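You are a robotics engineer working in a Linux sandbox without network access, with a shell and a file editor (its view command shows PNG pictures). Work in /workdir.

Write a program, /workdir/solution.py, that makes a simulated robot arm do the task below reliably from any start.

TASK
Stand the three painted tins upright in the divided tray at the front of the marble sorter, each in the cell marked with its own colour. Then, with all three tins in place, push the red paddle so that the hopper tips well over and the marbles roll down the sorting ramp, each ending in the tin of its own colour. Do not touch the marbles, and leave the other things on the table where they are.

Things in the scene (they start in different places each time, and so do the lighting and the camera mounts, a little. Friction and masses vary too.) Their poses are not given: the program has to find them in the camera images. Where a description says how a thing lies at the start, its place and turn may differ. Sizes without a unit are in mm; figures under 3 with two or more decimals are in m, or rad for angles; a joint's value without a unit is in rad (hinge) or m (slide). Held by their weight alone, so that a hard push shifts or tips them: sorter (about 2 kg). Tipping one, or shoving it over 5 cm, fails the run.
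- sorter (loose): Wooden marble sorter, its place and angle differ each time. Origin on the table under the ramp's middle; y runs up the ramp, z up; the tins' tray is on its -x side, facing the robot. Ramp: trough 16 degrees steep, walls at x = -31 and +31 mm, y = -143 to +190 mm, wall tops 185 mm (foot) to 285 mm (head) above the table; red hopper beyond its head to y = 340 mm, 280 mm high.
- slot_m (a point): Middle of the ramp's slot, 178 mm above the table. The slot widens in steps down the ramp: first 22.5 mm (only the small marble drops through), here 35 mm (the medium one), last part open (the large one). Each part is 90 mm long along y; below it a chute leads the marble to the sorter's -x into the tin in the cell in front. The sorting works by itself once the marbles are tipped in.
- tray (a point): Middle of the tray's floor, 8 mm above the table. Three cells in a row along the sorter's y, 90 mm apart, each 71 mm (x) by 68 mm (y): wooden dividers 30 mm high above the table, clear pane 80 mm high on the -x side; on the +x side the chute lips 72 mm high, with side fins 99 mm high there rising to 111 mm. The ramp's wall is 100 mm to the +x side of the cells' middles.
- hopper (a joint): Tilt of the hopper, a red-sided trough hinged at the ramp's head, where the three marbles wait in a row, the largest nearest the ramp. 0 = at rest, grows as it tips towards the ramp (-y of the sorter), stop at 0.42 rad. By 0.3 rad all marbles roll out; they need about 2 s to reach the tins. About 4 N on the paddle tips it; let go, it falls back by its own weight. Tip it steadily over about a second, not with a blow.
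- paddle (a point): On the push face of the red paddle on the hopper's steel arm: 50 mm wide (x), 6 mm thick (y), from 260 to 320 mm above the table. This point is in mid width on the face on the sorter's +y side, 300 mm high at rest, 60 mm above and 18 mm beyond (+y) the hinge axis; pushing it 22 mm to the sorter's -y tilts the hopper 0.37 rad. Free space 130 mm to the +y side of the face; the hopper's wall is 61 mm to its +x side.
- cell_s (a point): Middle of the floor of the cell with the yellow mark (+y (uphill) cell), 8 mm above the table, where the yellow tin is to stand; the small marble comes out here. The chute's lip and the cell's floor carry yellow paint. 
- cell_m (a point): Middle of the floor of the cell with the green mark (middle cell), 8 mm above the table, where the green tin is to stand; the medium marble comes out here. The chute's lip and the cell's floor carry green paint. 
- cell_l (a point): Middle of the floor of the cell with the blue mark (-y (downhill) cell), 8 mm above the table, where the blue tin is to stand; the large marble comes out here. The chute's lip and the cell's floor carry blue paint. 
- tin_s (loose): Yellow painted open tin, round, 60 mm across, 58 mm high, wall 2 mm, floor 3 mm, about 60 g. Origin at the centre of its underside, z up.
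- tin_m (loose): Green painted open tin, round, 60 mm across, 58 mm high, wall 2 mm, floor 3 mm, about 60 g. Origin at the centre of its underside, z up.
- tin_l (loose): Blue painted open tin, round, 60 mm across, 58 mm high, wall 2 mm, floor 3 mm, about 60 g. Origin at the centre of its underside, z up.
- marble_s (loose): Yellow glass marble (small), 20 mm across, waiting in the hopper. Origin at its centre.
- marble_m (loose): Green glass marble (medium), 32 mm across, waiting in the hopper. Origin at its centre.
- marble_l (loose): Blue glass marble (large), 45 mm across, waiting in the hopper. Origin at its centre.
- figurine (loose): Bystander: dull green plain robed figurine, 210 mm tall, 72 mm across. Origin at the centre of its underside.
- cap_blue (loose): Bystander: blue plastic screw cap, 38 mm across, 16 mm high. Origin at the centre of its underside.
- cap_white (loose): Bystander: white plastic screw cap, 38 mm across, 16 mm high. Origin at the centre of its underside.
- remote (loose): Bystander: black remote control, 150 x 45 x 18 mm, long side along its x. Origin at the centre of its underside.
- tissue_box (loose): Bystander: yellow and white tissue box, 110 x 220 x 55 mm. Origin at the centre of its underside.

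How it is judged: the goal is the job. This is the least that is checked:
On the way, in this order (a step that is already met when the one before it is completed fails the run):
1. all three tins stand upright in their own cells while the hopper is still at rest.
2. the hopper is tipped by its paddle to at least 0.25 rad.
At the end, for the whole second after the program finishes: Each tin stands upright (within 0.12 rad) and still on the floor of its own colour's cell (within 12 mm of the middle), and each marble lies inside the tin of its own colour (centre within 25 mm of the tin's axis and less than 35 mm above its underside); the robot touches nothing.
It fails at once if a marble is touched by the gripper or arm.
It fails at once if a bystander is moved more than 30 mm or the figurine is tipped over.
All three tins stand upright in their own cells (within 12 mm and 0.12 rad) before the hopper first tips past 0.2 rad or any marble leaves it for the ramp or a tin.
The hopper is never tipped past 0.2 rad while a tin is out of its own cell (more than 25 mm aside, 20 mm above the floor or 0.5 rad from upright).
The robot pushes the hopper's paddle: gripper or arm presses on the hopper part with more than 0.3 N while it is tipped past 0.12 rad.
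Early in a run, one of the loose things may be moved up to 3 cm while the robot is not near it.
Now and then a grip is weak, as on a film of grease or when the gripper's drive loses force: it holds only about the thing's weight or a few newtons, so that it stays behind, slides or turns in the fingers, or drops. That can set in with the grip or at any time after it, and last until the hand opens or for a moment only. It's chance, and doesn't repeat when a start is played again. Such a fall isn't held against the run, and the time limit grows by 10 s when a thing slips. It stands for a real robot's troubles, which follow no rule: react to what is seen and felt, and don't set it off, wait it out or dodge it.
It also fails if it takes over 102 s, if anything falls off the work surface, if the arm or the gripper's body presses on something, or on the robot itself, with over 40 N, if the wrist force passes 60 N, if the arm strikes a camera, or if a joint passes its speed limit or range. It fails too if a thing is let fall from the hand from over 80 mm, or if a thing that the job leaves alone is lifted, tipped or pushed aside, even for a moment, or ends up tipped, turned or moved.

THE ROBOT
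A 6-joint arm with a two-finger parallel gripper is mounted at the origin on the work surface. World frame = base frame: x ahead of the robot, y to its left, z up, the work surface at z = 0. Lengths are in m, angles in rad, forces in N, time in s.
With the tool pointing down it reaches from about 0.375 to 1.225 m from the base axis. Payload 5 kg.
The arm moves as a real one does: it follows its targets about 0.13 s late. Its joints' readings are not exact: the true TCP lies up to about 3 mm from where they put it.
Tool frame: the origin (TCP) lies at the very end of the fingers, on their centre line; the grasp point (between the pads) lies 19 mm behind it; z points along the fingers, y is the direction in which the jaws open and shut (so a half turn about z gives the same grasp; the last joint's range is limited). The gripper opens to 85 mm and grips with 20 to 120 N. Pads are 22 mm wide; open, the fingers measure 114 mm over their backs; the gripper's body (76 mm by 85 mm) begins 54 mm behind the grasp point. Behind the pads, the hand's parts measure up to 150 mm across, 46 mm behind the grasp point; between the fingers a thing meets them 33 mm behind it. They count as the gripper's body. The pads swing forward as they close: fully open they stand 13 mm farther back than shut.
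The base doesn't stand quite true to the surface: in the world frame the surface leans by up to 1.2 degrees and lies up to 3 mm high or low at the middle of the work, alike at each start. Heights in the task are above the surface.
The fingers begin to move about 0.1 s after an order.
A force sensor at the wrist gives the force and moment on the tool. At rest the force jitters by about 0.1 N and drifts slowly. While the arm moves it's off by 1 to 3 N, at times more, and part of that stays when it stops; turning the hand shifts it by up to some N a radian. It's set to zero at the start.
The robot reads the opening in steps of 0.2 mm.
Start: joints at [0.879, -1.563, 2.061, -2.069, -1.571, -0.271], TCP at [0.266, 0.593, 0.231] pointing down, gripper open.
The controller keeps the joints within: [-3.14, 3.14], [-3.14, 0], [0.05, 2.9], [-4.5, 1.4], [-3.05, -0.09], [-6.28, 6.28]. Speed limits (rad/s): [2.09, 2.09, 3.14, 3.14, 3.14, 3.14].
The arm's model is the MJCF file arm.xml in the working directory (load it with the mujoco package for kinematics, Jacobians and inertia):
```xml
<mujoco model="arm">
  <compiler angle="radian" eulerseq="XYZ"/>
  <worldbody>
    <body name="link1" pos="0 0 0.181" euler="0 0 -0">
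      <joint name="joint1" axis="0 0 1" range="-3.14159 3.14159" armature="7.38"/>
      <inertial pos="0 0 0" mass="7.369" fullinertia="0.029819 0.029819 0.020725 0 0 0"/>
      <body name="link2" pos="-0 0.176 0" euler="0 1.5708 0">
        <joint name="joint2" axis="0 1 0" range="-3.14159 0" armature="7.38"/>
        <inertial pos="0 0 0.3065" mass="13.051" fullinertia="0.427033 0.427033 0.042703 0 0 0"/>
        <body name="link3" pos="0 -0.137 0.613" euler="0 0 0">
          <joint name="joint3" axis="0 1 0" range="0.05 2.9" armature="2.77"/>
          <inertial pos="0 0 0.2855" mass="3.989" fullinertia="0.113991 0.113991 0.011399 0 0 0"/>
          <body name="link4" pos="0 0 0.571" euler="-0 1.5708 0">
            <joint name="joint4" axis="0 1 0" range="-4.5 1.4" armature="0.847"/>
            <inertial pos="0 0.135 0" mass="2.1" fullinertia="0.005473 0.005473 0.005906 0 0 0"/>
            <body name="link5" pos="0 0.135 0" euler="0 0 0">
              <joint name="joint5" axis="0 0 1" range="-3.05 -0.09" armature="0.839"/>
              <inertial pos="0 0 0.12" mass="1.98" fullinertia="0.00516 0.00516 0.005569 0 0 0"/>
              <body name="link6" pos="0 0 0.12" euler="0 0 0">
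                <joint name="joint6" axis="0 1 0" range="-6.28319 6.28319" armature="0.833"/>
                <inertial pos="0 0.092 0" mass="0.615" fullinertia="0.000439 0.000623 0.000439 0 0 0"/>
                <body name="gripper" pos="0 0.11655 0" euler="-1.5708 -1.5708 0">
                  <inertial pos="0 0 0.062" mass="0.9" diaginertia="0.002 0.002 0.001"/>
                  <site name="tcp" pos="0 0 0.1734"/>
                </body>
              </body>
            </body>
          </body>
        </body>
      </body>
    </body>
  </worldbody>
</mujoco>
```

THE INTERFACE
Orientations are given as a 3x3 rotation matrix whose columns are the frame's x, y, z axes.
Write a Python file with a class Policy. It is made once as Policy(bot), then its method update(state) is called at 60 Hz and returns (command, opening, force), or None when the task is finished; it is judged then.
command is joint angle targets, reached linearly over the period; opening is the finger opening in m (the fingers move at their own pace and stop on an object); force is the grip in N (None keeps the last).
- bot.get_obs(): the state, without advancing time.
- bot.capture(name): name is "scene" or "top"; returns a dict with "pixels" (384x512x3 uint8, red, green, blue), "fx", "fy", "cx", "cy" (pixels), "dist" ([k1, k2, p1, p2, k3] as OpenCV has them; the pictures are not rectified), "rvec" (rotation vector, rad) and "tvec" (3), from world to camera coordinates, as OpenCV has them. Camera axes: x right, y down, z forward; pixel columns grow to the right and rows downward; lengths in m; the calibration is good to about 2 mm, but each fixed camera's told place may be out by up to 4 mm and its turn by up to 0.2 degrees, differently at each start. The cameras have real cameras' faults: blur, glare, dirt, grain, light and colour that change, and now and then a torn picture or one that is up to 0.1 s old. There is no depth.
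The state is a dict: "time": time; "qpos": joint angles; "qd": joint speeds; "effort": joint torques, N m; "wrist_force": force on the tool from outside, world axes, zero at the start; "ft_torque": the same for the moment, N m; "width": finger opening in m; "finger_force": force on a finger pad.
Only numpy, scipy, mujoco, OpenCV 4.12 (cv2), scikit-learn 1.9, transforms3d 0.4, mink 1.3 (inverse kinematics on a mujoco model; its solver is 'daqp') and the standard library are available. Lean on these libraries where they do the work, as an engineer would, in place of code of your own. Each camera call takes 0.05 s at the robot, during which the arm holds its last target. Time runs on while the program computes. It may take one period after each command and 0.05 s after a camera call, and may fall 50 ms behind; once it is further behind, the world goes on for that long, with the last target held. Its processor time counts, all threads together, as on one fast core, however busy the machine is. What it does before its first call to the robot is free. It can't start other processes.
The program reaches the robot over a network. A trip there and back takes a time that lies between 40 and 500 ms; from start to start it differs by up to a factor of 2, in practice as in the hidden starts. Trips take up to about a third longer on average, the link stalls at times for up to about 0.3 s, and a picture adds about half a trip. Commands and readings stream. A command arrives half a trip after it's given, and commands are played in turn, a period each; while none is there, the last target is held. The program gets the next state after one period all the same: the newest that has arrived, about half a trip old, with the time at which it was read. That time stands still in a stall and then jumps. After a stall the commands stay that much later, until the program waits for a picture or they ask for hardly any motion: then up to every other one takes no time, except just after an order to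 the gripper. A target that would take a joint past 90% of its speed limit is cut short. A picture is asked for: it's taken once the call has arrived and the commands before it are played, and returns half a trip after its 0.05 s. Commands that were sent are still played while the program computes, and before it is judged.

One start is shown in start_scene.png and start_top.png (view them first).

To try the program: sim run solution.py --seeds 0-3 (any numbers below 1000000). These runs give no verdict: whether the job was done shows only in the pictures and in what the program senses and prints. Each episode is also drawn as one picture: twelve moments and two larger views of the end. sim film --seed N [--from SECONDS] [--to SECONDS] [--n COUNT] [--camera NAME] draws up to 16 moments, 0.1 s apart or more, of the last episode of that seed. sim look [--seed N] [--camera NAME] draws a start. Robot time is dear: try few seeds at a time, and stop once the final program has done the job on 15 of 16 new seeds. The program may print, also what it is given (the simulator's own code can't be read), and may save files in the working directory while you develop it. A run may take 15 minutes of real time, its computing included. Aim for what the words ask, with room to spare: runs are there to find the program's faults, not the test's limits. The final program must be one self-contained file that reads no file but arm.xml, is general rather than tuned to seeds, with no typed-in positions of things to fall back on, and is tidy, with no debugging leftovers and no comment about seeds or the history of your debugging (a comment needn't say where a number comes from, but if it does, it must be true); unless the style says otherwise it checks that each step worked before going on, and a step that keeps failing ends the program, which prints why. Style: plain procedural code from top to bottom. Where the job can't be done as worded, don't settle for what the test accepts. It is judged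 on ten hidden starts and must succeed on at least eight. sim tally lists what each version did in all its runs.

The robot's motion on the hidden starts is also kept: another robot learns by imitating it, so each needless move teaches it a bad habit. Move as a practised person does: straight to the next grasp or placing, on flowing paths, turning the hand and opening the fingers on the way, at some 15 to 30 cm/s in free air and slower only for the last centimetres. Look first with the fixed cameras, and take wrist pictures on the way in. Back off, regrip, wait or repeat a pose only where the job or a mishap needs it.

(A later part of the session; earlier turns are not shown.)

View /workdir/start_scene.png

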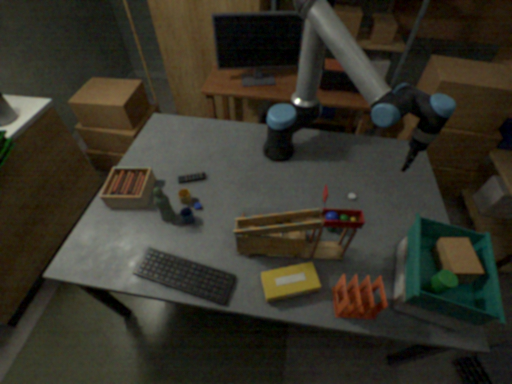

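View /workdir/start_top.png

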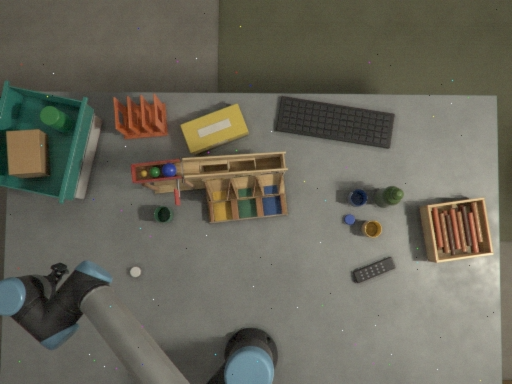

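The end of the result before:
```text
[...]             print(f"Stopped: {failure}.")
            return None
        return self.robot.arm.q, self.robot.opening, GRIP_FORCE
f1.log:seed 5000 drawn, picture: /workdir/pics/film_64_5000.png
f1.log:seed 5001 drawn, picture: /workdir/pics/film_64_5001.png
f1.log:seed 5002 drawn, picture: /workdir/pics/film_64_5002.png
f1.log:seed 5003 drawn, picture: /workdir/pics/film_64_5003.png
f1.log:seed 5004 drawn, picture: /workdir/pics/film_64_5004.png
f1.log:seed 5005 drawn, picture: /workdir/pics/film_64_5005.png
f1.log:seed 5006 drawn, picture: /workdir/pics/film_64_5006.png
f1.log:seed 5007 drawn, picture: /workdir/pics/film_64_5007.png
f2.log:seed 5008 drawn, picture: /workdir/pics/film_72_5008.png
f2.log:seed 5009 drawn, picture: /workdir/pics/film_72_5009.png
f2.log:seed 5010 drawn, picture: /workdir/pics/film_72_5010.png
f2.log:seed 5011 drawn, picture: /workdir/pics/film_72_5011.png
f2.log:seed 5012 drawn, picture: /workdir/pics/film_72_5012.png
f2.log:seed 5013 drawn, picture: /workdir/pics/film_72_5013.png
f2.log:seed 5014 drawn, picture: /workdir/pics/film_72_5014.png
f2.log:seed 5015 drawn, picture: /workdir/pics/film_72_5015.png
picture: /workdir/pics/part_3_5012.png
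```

View /workdir/pics/part_3_5012.png

View /workdir/pics/film_72_5012.png

```bash
cd /workdir && sim tally | tail -15; sed -n 315,690p solution.py
```

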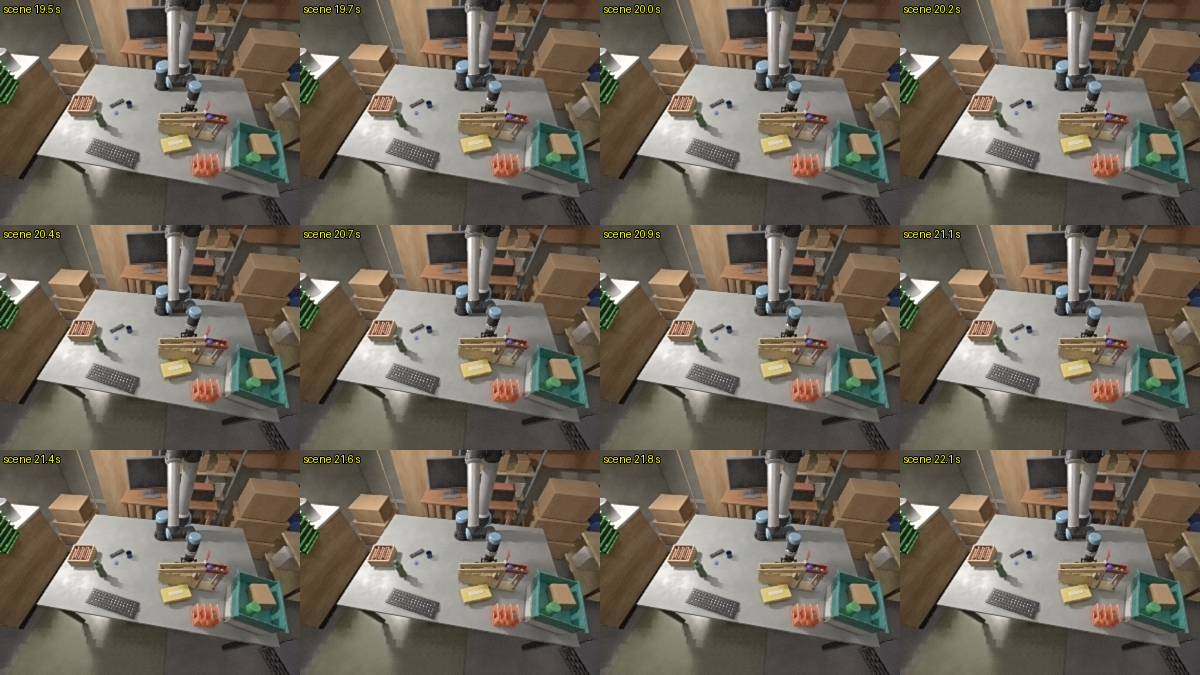

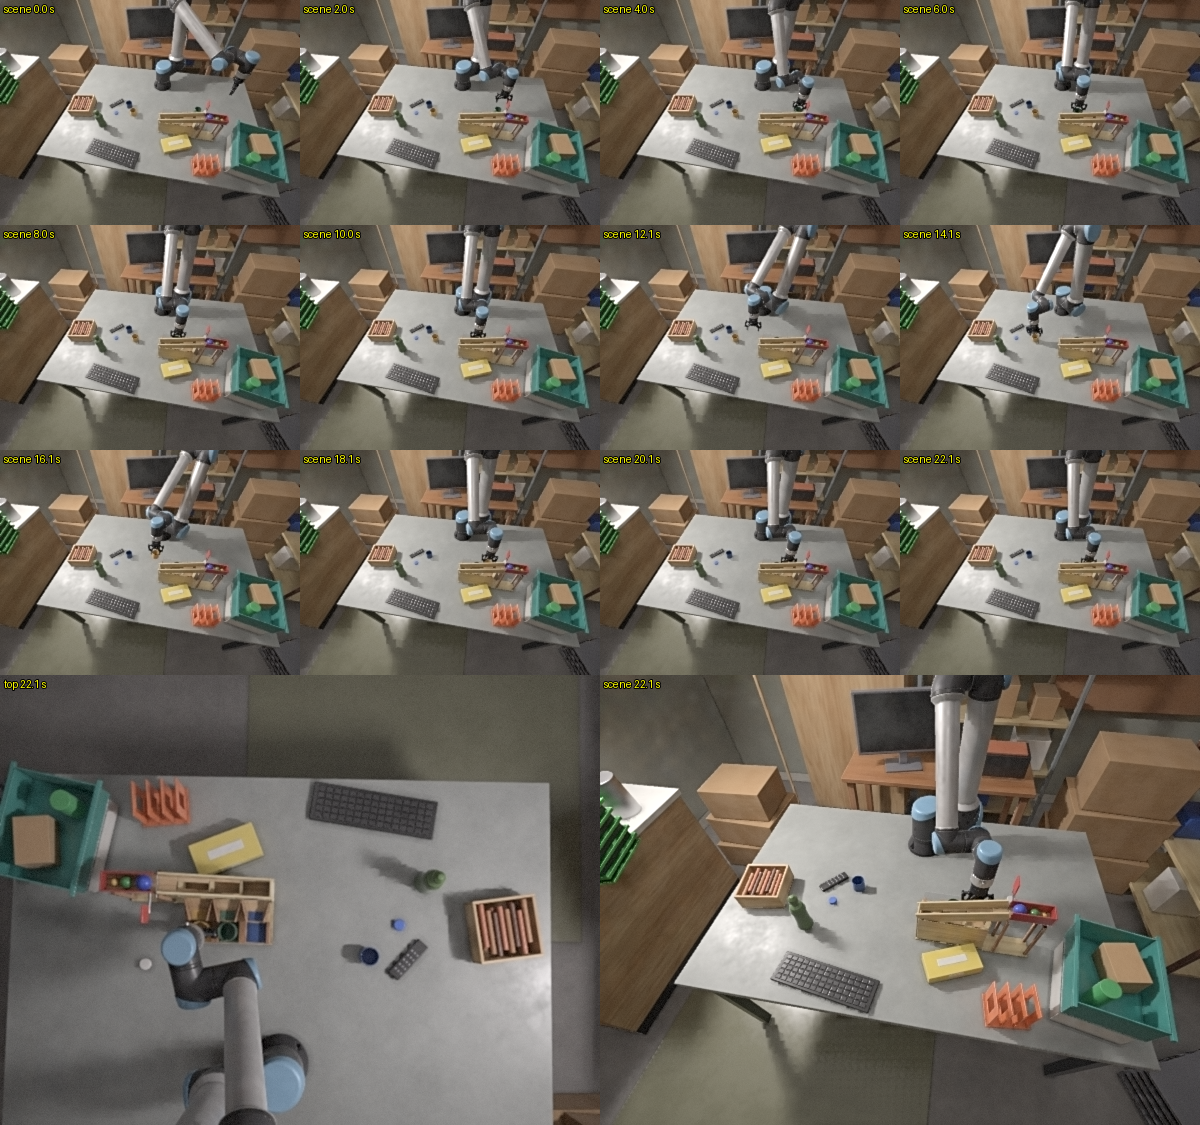

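```text
versions 1-2: 30 runs
version 3, probe.py: 2 runs, on seeds 7,14; peak wrist force 62 N, highest fall 0 mm, largest shift of a thing to be left alone 0 mm
version 4, probe.py: 1 runs, on seeds 7; peak wrist force 29 N, highest fall 0 mm, largest shift of a thing to be left alone 0 mm
version 5, wrap.py: 1 runs, on seeds 7; peak wrist force 6 N, highest fall 80 mm, largest shift of a thing to be left alone 0 mm
version 6, exp.py: 1 runs, on seeds 14; peak wrist force 26 N, highest fall 0 mm, largest shift of a thing to be left alone 0 mm
version 7, exp.py: 2 runs, on seeds 16; peak wrist force 27 N, highest fall 0 mm, largest shift of a thing to be left alone 0 mm
version 8, exp.py: 1 runs, on seeds 16; peak wrist force 48 N, highest fall 81 mm, largest shift of a thing to be left alone 0 mm
version 9, exp2.py: 1 runs, on seeds 16; peak wrist force 52 N, highest fall 92 mm, largest shift of a thing to be left alone 0 mm
version 10, wrap.py: 4 runs, on seeds 0,11,14,22; peak wrist force 55 N, highest fall 87 mm, largest shift of a thing to be left alone 0 mm
version 11, wrap.py: 7 runs, on seeds 5,19-22,154; peak wrist force 32 N, highest fall 89 mm, largest shift of a thing to be left alone 1 mm
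version 12, drop.py: 3 runs, on seeds 1-3; peak wrist force 48 N, highest fall 43 mm, largest shift of a thing to be left alone 0 mm
version 13, drop.py: 3 runs, on seeds 3-5; peak wrist force 9 N, highest fall 84 mm, largest shift of a thing to be left alone 0 mm
version 14, solution.py as it stands: 16 runs, on seeds 5000-5015; peak wrist force 61 N, highest fall 88 mm, largest shift of a thing to be left alone 0 mm
    rays = (cap - view.eye) / (view.eye[2] - cap[:, 2:])
    outline = cap[(rays @ normals.T).argmax(0), None]
    total = np.zeros(2)
    for reach in (0.014, 0.004):
        offsets, seen = find_edges(view, outline + at(total, 0), normals,
                                   np.tile([-1, 0, 1], (len(normals), 1)), reach)
        if seen.sum() < 24:
            return None
        shift, agree = fit_shift(normals[seen, :2], offsets[seen])
        total += shift
    return total if agree.sum() >= 20 else None


def find_figurine(view, free, last):
    """(x, y) of the figurine's foot, sought near its last place if it has one, or None if it is
    out of sight."""
    smooth = cv2.blur(view.opponent, (3, 3))
    bare = np.float32(np.hypot(smooth[..., 1], smooth[..., 2]) < 0.09)[..., None]
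    table = cv2.blur(smooth * bare, (61, 61)) / (cv2.blur(bare, (61, 61))[..., None] + 1e-3)
    contrast = smooth - table
    olive = np.clip(paint(contrast, "figurine") / 0.08, -0.3, 1) * free * (contrast[..., 0] < 0.05)
    feet = GRID if last is None else last + np.moveaxis(np.mgrid[-10:11, -10:11], 0, -1) * STEP
    score = sum(sample(view, cv2.blur(olive, (size, size)), at(feet, z))
                for z, size in ((0.0, 15), (0.06, 15), (0.13, 13), (0.19, 9)))
    foot = feet.reshape(-1, 2)[score.argmax()]
    in_sight = sample(view, view.clear, cylinder(foot, 0.04, 0.21)[None]).mean() > 0.95
    return foot if score.max() > 0.6 and in_sight else None


def search_tins(view, free, plausible):
    """Rough places of upright tins on the table, by colour: rims of the right size, however faint,
    that are filled with paint and pass plausible(colour, xy)."""
    plane = at(GRID, TIN_HEIGHT)
    image = sample(view, cv2.GaussianBlur(view.opponent, (0, 0), 0.6), plane)
    valid = sample(view, free, plane)
    x, y = np.mgrid[-12:13, -12:13] * STEP
    radius, angle = np.hypot(x, y), np.arctan2(y, x)
    rim = np.exp(-((radius - 0.029) / 0.003) ** 2)
    rim /= rim.sum()
    gx, gy = cv2.Sobel(image, -1, 0, 1), cv2.Sobel(image, -1, 1, 0)
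    xx, yy, xy = (np.einsum("ijk,ijk->ij", a, b) for a, b in ((gx, gx), (gy, gy), (gx, gy)))
    weight = valid / (xx + yy + np.percentile((xx + yy)[::3, ::3], 40))
    roundness = (cv2.filter2D((xx - yy) * weight, -1, rim * np.cos(2 * angle))
                 + cv2.filter2D(2 * xy * weight, -1, rim * np.sin(2 * angle)))
    roundness /= np.maximum(cv2.filter2D(valid, -1, rim), 0.65)

    peaks = (roundness == maximum_filter(roundness, 5)) & (roundness > 0.5)
    found, best = {}, dict.fromkeys(CELLS, 0.25)
    for i, j in np.argwhere(peaks[12:-12, 12:-12]) + 12:
        window = np.s_[i - 12:i + 13, j - 12:j + 13]
        core, wall, outside = (image[window][(valid[window] > 0.9) & (radius >= a) & (radius < b)]
                               for a, b in ((0, 0.016), (0.021, 0.027), (0.038, 0.048)))
        if min(len(core), len(wall), len(outside)) < 15:
            continue
        dark = core[:, 0].mean() < np.median(outside[:, 0])
        table = np.median(outside / outside[:, :1].clip(0.05), 0)
        core, wall = (p - p[:, :1] * table for p in (core, wall))
        for name in CELLS:
            inner, outer = paint(core.mean(0), name), paint(wall.mean(0), name)
            filled = (np.median(paint(wall, name)) > 0.4 * inner - 0.01
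                      and (dark or name == "yellow"))
            strength = max(inner + outer, 0) / (0.15 if name == "yellow" else 0.02)
            score = filled * roundness[i, j] * strength / (1 + strength)
            if score > best[name] and plausible(name, GRID[i, j]):
                best[name], found[name] = score, GRID[i, j]
    return found


def fit_tin(view, free, xy):
    """A tin's (x, y), refined by fitting its wall, rim and floor in flat colours to the pixels."""
    u, v = np.int32(project(view, at(xy, 0.03)).round())
    pixels = np.mgrid[u - 13:u + 14, v - 13:v + 14].reshape(2, -1).T
    pixels = np.clip(pixels, 0, np.array(free.shape[::-1]) - 1)
    pixels = pixels[(np.linalg.norm(pixels - (u, v), axis=1) < 13) & (free[*pixels.T[::-1]] > 0)]
    flat = (pixels - view.centre) / view.focal
    rays = at(flat / (1 + view.k1 * (flat ** 2).sum(1, keepdims=True)), 1) @ view.turn
    top, middle, bottom = (view.eye[:2] + rays[:, :2] / rays[:, 2:] * (z - view.eye[2]) - xy
                           for z in (TIN_HEIGHT, TIN_HEIGHT / 2, 0))
    colours = view.opponent[*pixels.T[::-1]] * [0.5, 1, 1]
    bearings = middle / np.linalg.norm(middle, axis=1, keepdims=True).clip(1e-6)
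    sectors = np.maximum(1 - np.arccos(np.clip(bearings @ circle(10).T, -1, 1)) * 5 / np.pi, 0)

    def misfit(shift):
        def disc(level, radius):
            distance = np.linalg.norm(level - shift / 1000, axis=1, keepdims=True)
            return 0.5 - 0.5 * np.tanh((distance - radius) / 0.0024)

        rim, mouth = disc(top, TIN_RADIUS), disc(top, 0.028)
        body = np.maximum.reduce([rim, disc(middle, TIN_RADIUS), disc(bottom, TIN_RADIUS)])
        floor = np.minimum(mouth, disc(bottom, 0.028))
        parts = np.c_[(1 - body) * sectors, body - rim, rim - mouth, mouth - floor,
                      floor * at(middle / TIN_RADIUS, 1)]
        normal = parts.T @ parts + 0.01 * np.eye(parts.shape[1])
        return (colours - parts @ np.linalg.solve(normal, parts.T @ colours)).ravel()

    return xy + least_squares(misfit, np.zeros(2), xtol=1e-3, ftol=1e-4, max_nfev=12).x / 1000


def find_clutter(view, free, tins):
    """Points on boxes and crates of wood or card, all taken to be 10 cm high."""
    ground = GRID[::2, ::2]
    warm = sample(view, tint(view, "wood") * free, at(ground, 0.09)) > 0.15
    spots = ground[cv2.morphologyEx(np.uint8(warm), cv2.MORPH_OPEN, np.ones((2, 2))) > 0]
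    for xy in tins.values():
        spots = spots[np.linalg.norm(spots - xy, axis=1) > 0.052]
    return np.concatenate([at(spots, z) for z in (0.04, 0.07, 0.10)])


def best_rim(world, xs, ys):
    """The (x, y) over a patch of the tray where a thin bright ring of a tin's size fits best, and
    how well (about 0 for bare tray, up to 1)."""
    view = world.view
    patch = np.mgrid[xs[0]:xs[1]:0.003, ys[0]:ys[1]:0.003].reshape(2, -1).T
    centres = on_sorter(world.sorter, at(patch, FLOOR + TIN_HEIGHT))
    spokes = turned(at(circle(24), 0), world.sorter[2])
    grey = view.opponent[..., 0].copy()
    inside, rim, outside = (sample(view, grey, centres[:, None] + r * spokes, cv2.INTER_CUBIC)
                            for r in (0.0235, 0.0287, 0.034))
    corners = np.abs(circle(24)).min(1) > 0.4
    steps = np.c_[rim - inside, (rim - outside)[:, corners]]
    scores = np.tanh(steps / (0.4 * np.sqrt((steps ** 2).mean(1, keepdims=True)) + 1e-4)).mean(1)
    return centres[scores.argmax(), :2], scores.max()


def stands_in_cell(world, name):
    x, y = CELLS[name]
    return best_rim(world, (x - 0.006, x + 0.007), (y - 0.006, y + 0.007))[1] > 0.5


def find_in_tray(world):
    """(x, y) of a tin that stands in or on the tray beside those that are placed, or None."""
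    strips = [y for y in np.arange(-0.125, 0.126, 0.01)
              if all(abs(y - CELLS[name][1]) > 0.05 for name in world.placed)]
    xy, score = max((best_rim(world, (-0.151, -0.114), (y - 0.005, y + 0.005)) for y in strips),
                    key=lambda found: found[1])
    return xy if score > 0.62 else None


def survey(world):
    """Update what the newest picture shows of the sorter, the figurine and the tins on the table.
    A tin counts as seen unless it is hidden or has just been found to have moved."""
    def plausible(name, xy):
        if name in world.tins:
            return name not in world.placed and np.linalg.norm(xy - world.tins[name]) < 0.045
        return ((world.figurine is None or np.linalg.norm(xy - world.figurine) > 0.055)
                and (world.clutter is None
                     or np.all(np.linalg.norm(world.clutter[:, :2] - xy, axis=1) > 0.025)))

    view, last = world.view, world.sorter
    world.seen = set()
    sorter = None if last is None else fit_sorter(view, last)
    if sorter is None:
        sorter = fit_sorter(view, search_sorter(view))
    if sorter is not None:
        stayed = last is not None and np.all(np.abs(sorter - last) < (0.002, 0.002, 0.01))
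        world.sorter = 0.7 * last + 0.3 * sorter if stayed else sorter
    elif last is None:
        return

    free = view.clear.copy()
    for part in TALL_PARTS + LOW_PARTS:
        mask_out(view, free, on_sorter(world.sorter, block(part, 1)))
    figurine = find_figurine(view, free, world.figurine)
    if figurine is not None:
        world.figurine = figurine
    if world.figurine is not None:
        mask_out(view, free, cylinder(world.figurine, 0.025, 0.21))

    for name, rough in search_tins(view, free, plausible).items():
        xy = fit_tin(view, free, rough)
        before = world.tins.get(name, xy)
        if np.linalg.norm(xy - before) < 0.003:
            xy = (xy + before) / 2
            world.seen.add(name)
        world.tins[name] = xy
    for name in world.placed:
        world.tins[name] = cell_middle(world, name)
    if world.clutter is None and len(world.tins) == len(CELLS):
        world.clutter = find_clutter(view, cv2.erode(free, np.ones((5, 5))), world.tins)


# ---------------------------------------------------------------- planning

def obstacles(world, without=None):
    """Search tree over points on everything that the robot has to keep clear of."""
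    points = [on_sorter(world.sorter, np.concatenate([block(p) for p in TALL_PARTS + LOW_PARTS])),
              world.clutter]
    if world.figurine is not None:
        points.append(cylinder(world.figurine, 0.038, 0.21))
    points += [cylinder(xy, TIN_RADIUS, TIN_HEIGHT + FLOOR * (name in world.placed))
               for name, xy in world.tins.items() if name != without]
    return cKDTree(np.concatenate(points), balanced_tree=False)


def crowding(tree, poses, opening, with_tin=False):
    """Per pose: 0 with the margin free all round, 1 when touching, more when overlapping."""
    centres, radii = robot_spheres(poses, opening, with_tin)
    room = (tree.query(centres, distance_upper_bound=0.055 + MARGIN)[0] - radii).min(1)
    folded = np.maximum(wrist_joints(poses)[4] - 2.78, 0) / 0.08
    return np.maximum(1 - room / MARGIN, 0) ** 2 + folded ** 2


def curve(corners, count):
    """Poses on a smooth curve from the first corner to the last that rounds off the others."""
    knots = np.r_[0, 0, np.linspace(0, 1, len(corners) - 1), 1, 1]
    return BSpline(knots, np.array(corners), 2)(np.linspace(0, 1, count))


def route(tree, leave, arrive, opening, with_tin=False):
    """Poses along a short, roomy path from the corners `leave` to the corners `arrive`."""
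    a, b = leave[-1], arrive[0]
    aside = np.cross(b[:3] - a[:3], UP)
    aside /= max(np.linalg.norm(aside), 1e-6)
    best = None
    for share, (side, up) in product((0.5, 0.15, 0.85), DETOURS):
        corners = [*leave, moved(a + share * (b - a), side * aside + up * UP), *arrive]
        poses = curve(corners, 48)
        steps = np.linalg.norm(np.diff(poses[:, :3], axis=0), axis=1)
        cost = steps.sum() + 0.03 * (share != 0.5)
        if best is not None and cost > best[0]:
            continue
        aloft = np.linalg.norm(poses[1:, None, :2] - poses[[0, -1], :2], axis=2).min(1) > 0.01
        cost += 20 * (steps * aloft) @ crowding(tree, poses[1:], opening, with_tin)
        if best is None or cost < best[0]:
            best = cost, corners
    return curve(best[1], 300)


def holding(xy, underside, yaw, lean):
    """The hand pose that holds an upright tin at xy with its underside at the given height."""
    ahead = GRIP_DEPTH * np.sin(lean) * np.array([np.cos(yaw), np.sin(yaw)])
    return np.r_[xy + ahead, underside + GRIP_HEIGHT, yaw, lean, 0]


def way_down(world, grasp):
    """The last corners of a path to a grasp: along the fingers, or plumb into the tray."""
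    back = UP if in_tray(world, grasp[:2]) else -hand_axes(grasp)[:, 2]
    return [moved(grasp, 0.11 * back), moved(grasp, 0.04 * back), grasp]


def way_up(world, grasp):
    """The first corners of a path with a tin in the hand."""
    if in_tray(world, grasp[:2]):
        return way_into_cell(grasp)[::-1]
    return [grasp, moved(grasp, 0.015 * UP), moved(grasp, -0.07 * hand_axes(grasp)[:, 2])]


def way_into_cell(seat):
    return [moved(seat, 0.13 * UP), moved(seat, 0.075 * UP), seat]


def way_out(world, pose):
    """The first corners of a path with the hand empty, which may be down around a tin."""
    return [pose] if pose[2] > 0.12 else way_down(world, pose)[::-1]


def in_tray(world, xy):
    x, y, _ = turned(at(xy - world.sorter[:2], 0), -world.sorter[2])
    return TRAY[0][0] < x < TRAY[0][1] and TRAY[1][0] < y < TRAY[1][1]


def cell_middle(world, name):
    return on_sorter(world.sorter, at(CELLS[name], 0))[:2]


def choose_grasp(world, name, pose):
    """The grasp on a tin that has room, at the tin and at its cell, for the least turning. At the
    cell the hand will lean away from the ramp, to clear the chutes' fins."""
    tree, xy, cell_yaw = obstacles(world, name), world.tins[name], world.sorter[2]
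    if in_tray(world, xy):
        return holding(xy, FLOOR + 0.004, cell_yaw, LEANS[0])
    seats = np.array([holding(cell_middle(world, name), FLOOR, cell_yaw, lean) for lean in LEANS])
    folded = np.maximum(wrist_joints(seats)[4] - 2.80, 0) / 0.06
    grasps = np.array([holding(xy, 0, cell_yaw + turn, lean)
                       for lean in LEANS for turn in np.radians(np.arange(-180, 181, 15))])
    above = np.c_[grasps[:, :3] - 0.05 * hand_axes(grasps)[:, :, 2], grasps[:, 3:]]
    costs = (0.2 * np.abs(grasps[:, 3] - cell_yaw) + 0.04 * np.abs(grasps[:, 3] - pose[3])
             + 0.8 * grasps[:, 4] + np.interp(grasps[:, 4], LEANS, folded ** 2)
             + 2 * np.maximum(crowding(tree, grasps, OPEN), crowding(tree, above, OPEN)))
    return grasps[costs.argmin()]


# ---------------------------------------------------------------- moving and sensing

def make_robot(bot):
    model = mujoco.MjModel.from_xml_path("arm.xml")
    robot = SimpleNamespace(bot=bot, arm=mink.Configuration(model), opening=OPEN,
                            task=mink.FrameTask("tcp", "site", 1.0, 1.0),
                            shift=np.zeros(3), sightings=[])
    robot.limits = [mink.ConfigurationLimit(model)]
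    robot.sensed = mink.Configuration(model)
    robot.state = bot.get_obs()
    robot.arm.update(np.array(robot.state["qpos"]))
    robot.pose = sensed_pose(robot)
    return robot


def sensed_pose(robot):
    """The hand pose according to the newest joint readings."""
    robot.sensed.update(np.array(robot.state["qpos"]))
    tcp = robot.sensed.get_transform_frame_to_world("tcp", "site").as_matrix()
    axes = TABLE_TURN.T @ tcp[:3, :3] * [1, -1, -1]
    return np.r_[TABLE_TURN.T @ (tcp[:3, 3] - TABLE_ORIGIN) + robot.shift,
                 Rotation.from_matrix(axes).as_euler("ZYX") * [1, -1, 1]]


def aim(robot, pose):
    """Set the joint targets for a hand pose near the present one."""
    robot.pose = pose
    robot.task.set_target(mink.SE3.from_rotation_and_translation(
        mink.SO3.from_matrix(TABLE_TURN @ hand_axes(pose)),
        TABLE_TURN @ (pose[:3] - robot.shift) + TABLE_ORIGIN))
    for _ in range(2):
        speeds = mink.solve_ik(robot.arm, [robot.task], DT, "daqp", 1e-8, limits=robot.limits)
        robot.arm.integrate_inplace(speeds, DT)


def timed(poses, slow_length=0.0, slow_speed=SPEED):
    """One pose per period along a path, from rest to rest, slowed over its last stretch."""
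    steps = np.diff(poses * np.r_[1, 1, 1, [TURN_RADIUS] * 3], axis=0)
    lengths = np.linalg.norm(steps, axis=1).clip(1e-7)
    covered = np.r_[0, lengths.cumsum()]
    bends = np.linalg.norm(np.diff(steps / lengths[:, None], axis=0), axis=1) / lengths[1:]
    limit = np.where(covered[-1] - covered < slow_length, slow_speed, SPEED) ** 2
    limit = np.minimum(limit, np.r_[0, 1.5 * ACCELERATION / bends.clip(1e-6), 0])
    gain = 2 * ACCELERATION * covered
    limit = np.minimum.accumulate(limit - gain) + gain
    limit = np.minimum.accumulate((limit + gain)[::-1])[::-1] - gain
    speeds = np.sqrt(limit.clip(1e-8))
    times = np.r_[0, (2 * lengths / (speeds[1:] + speeds[:-1])).cumsum()]
    ticks = np.arange(DT, times[-1] + DT, DT)
    return np.transpose([np.interp(ticks, times, column) for column in poses.T])


def follow(robot, poses, stop=None, opening=None):
    """Play poses, setting the fingers to `opening` once they are up in the free. Returns False
    if stop() cut the move short."""
    for pose in poses:
        if stop is not None and stop():
            return False
        if opening is not None and pose[2] > 0.095:
            robot.opening = opening
        aim(robot, pose)
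        yield
    return True


def steady(start, end, speed):
    """One pose per period along a straight line, at a slow and even speed."""
    return np.linspace(start, end, int(np.linalg.norm((end - start)[:3]) / speed / DT) + 2)[1:]


def give_way(robot):
    """Take the target back to where the hand was stopped."""
    yield from follow(robot, np.linspace(robot.pose, sensed_pose(robot), 4)[1:])


def hold(robot, seconds, stop=None):
    return (yield from follow(robot, [robot.pose] * round(seconds / DT), stop))


def force(robot):
    return TABLE_TURN.T @ robot.state["wrist_force"]


def has_tin(robot):
    return abs(robot.state["width"] - 2 * TIN_RADIUS) < 0.0035


def grip_is_weak(robot):
    return robot.state["finger_force"] < GRIP_FORCE / 2


def register(robot, xy):
    """Line the arm up with the camera near xy. The sightings of the wrist's cap are fitted with a
    shift, plus the slight turn and scale that the camera's errors allow."""
```

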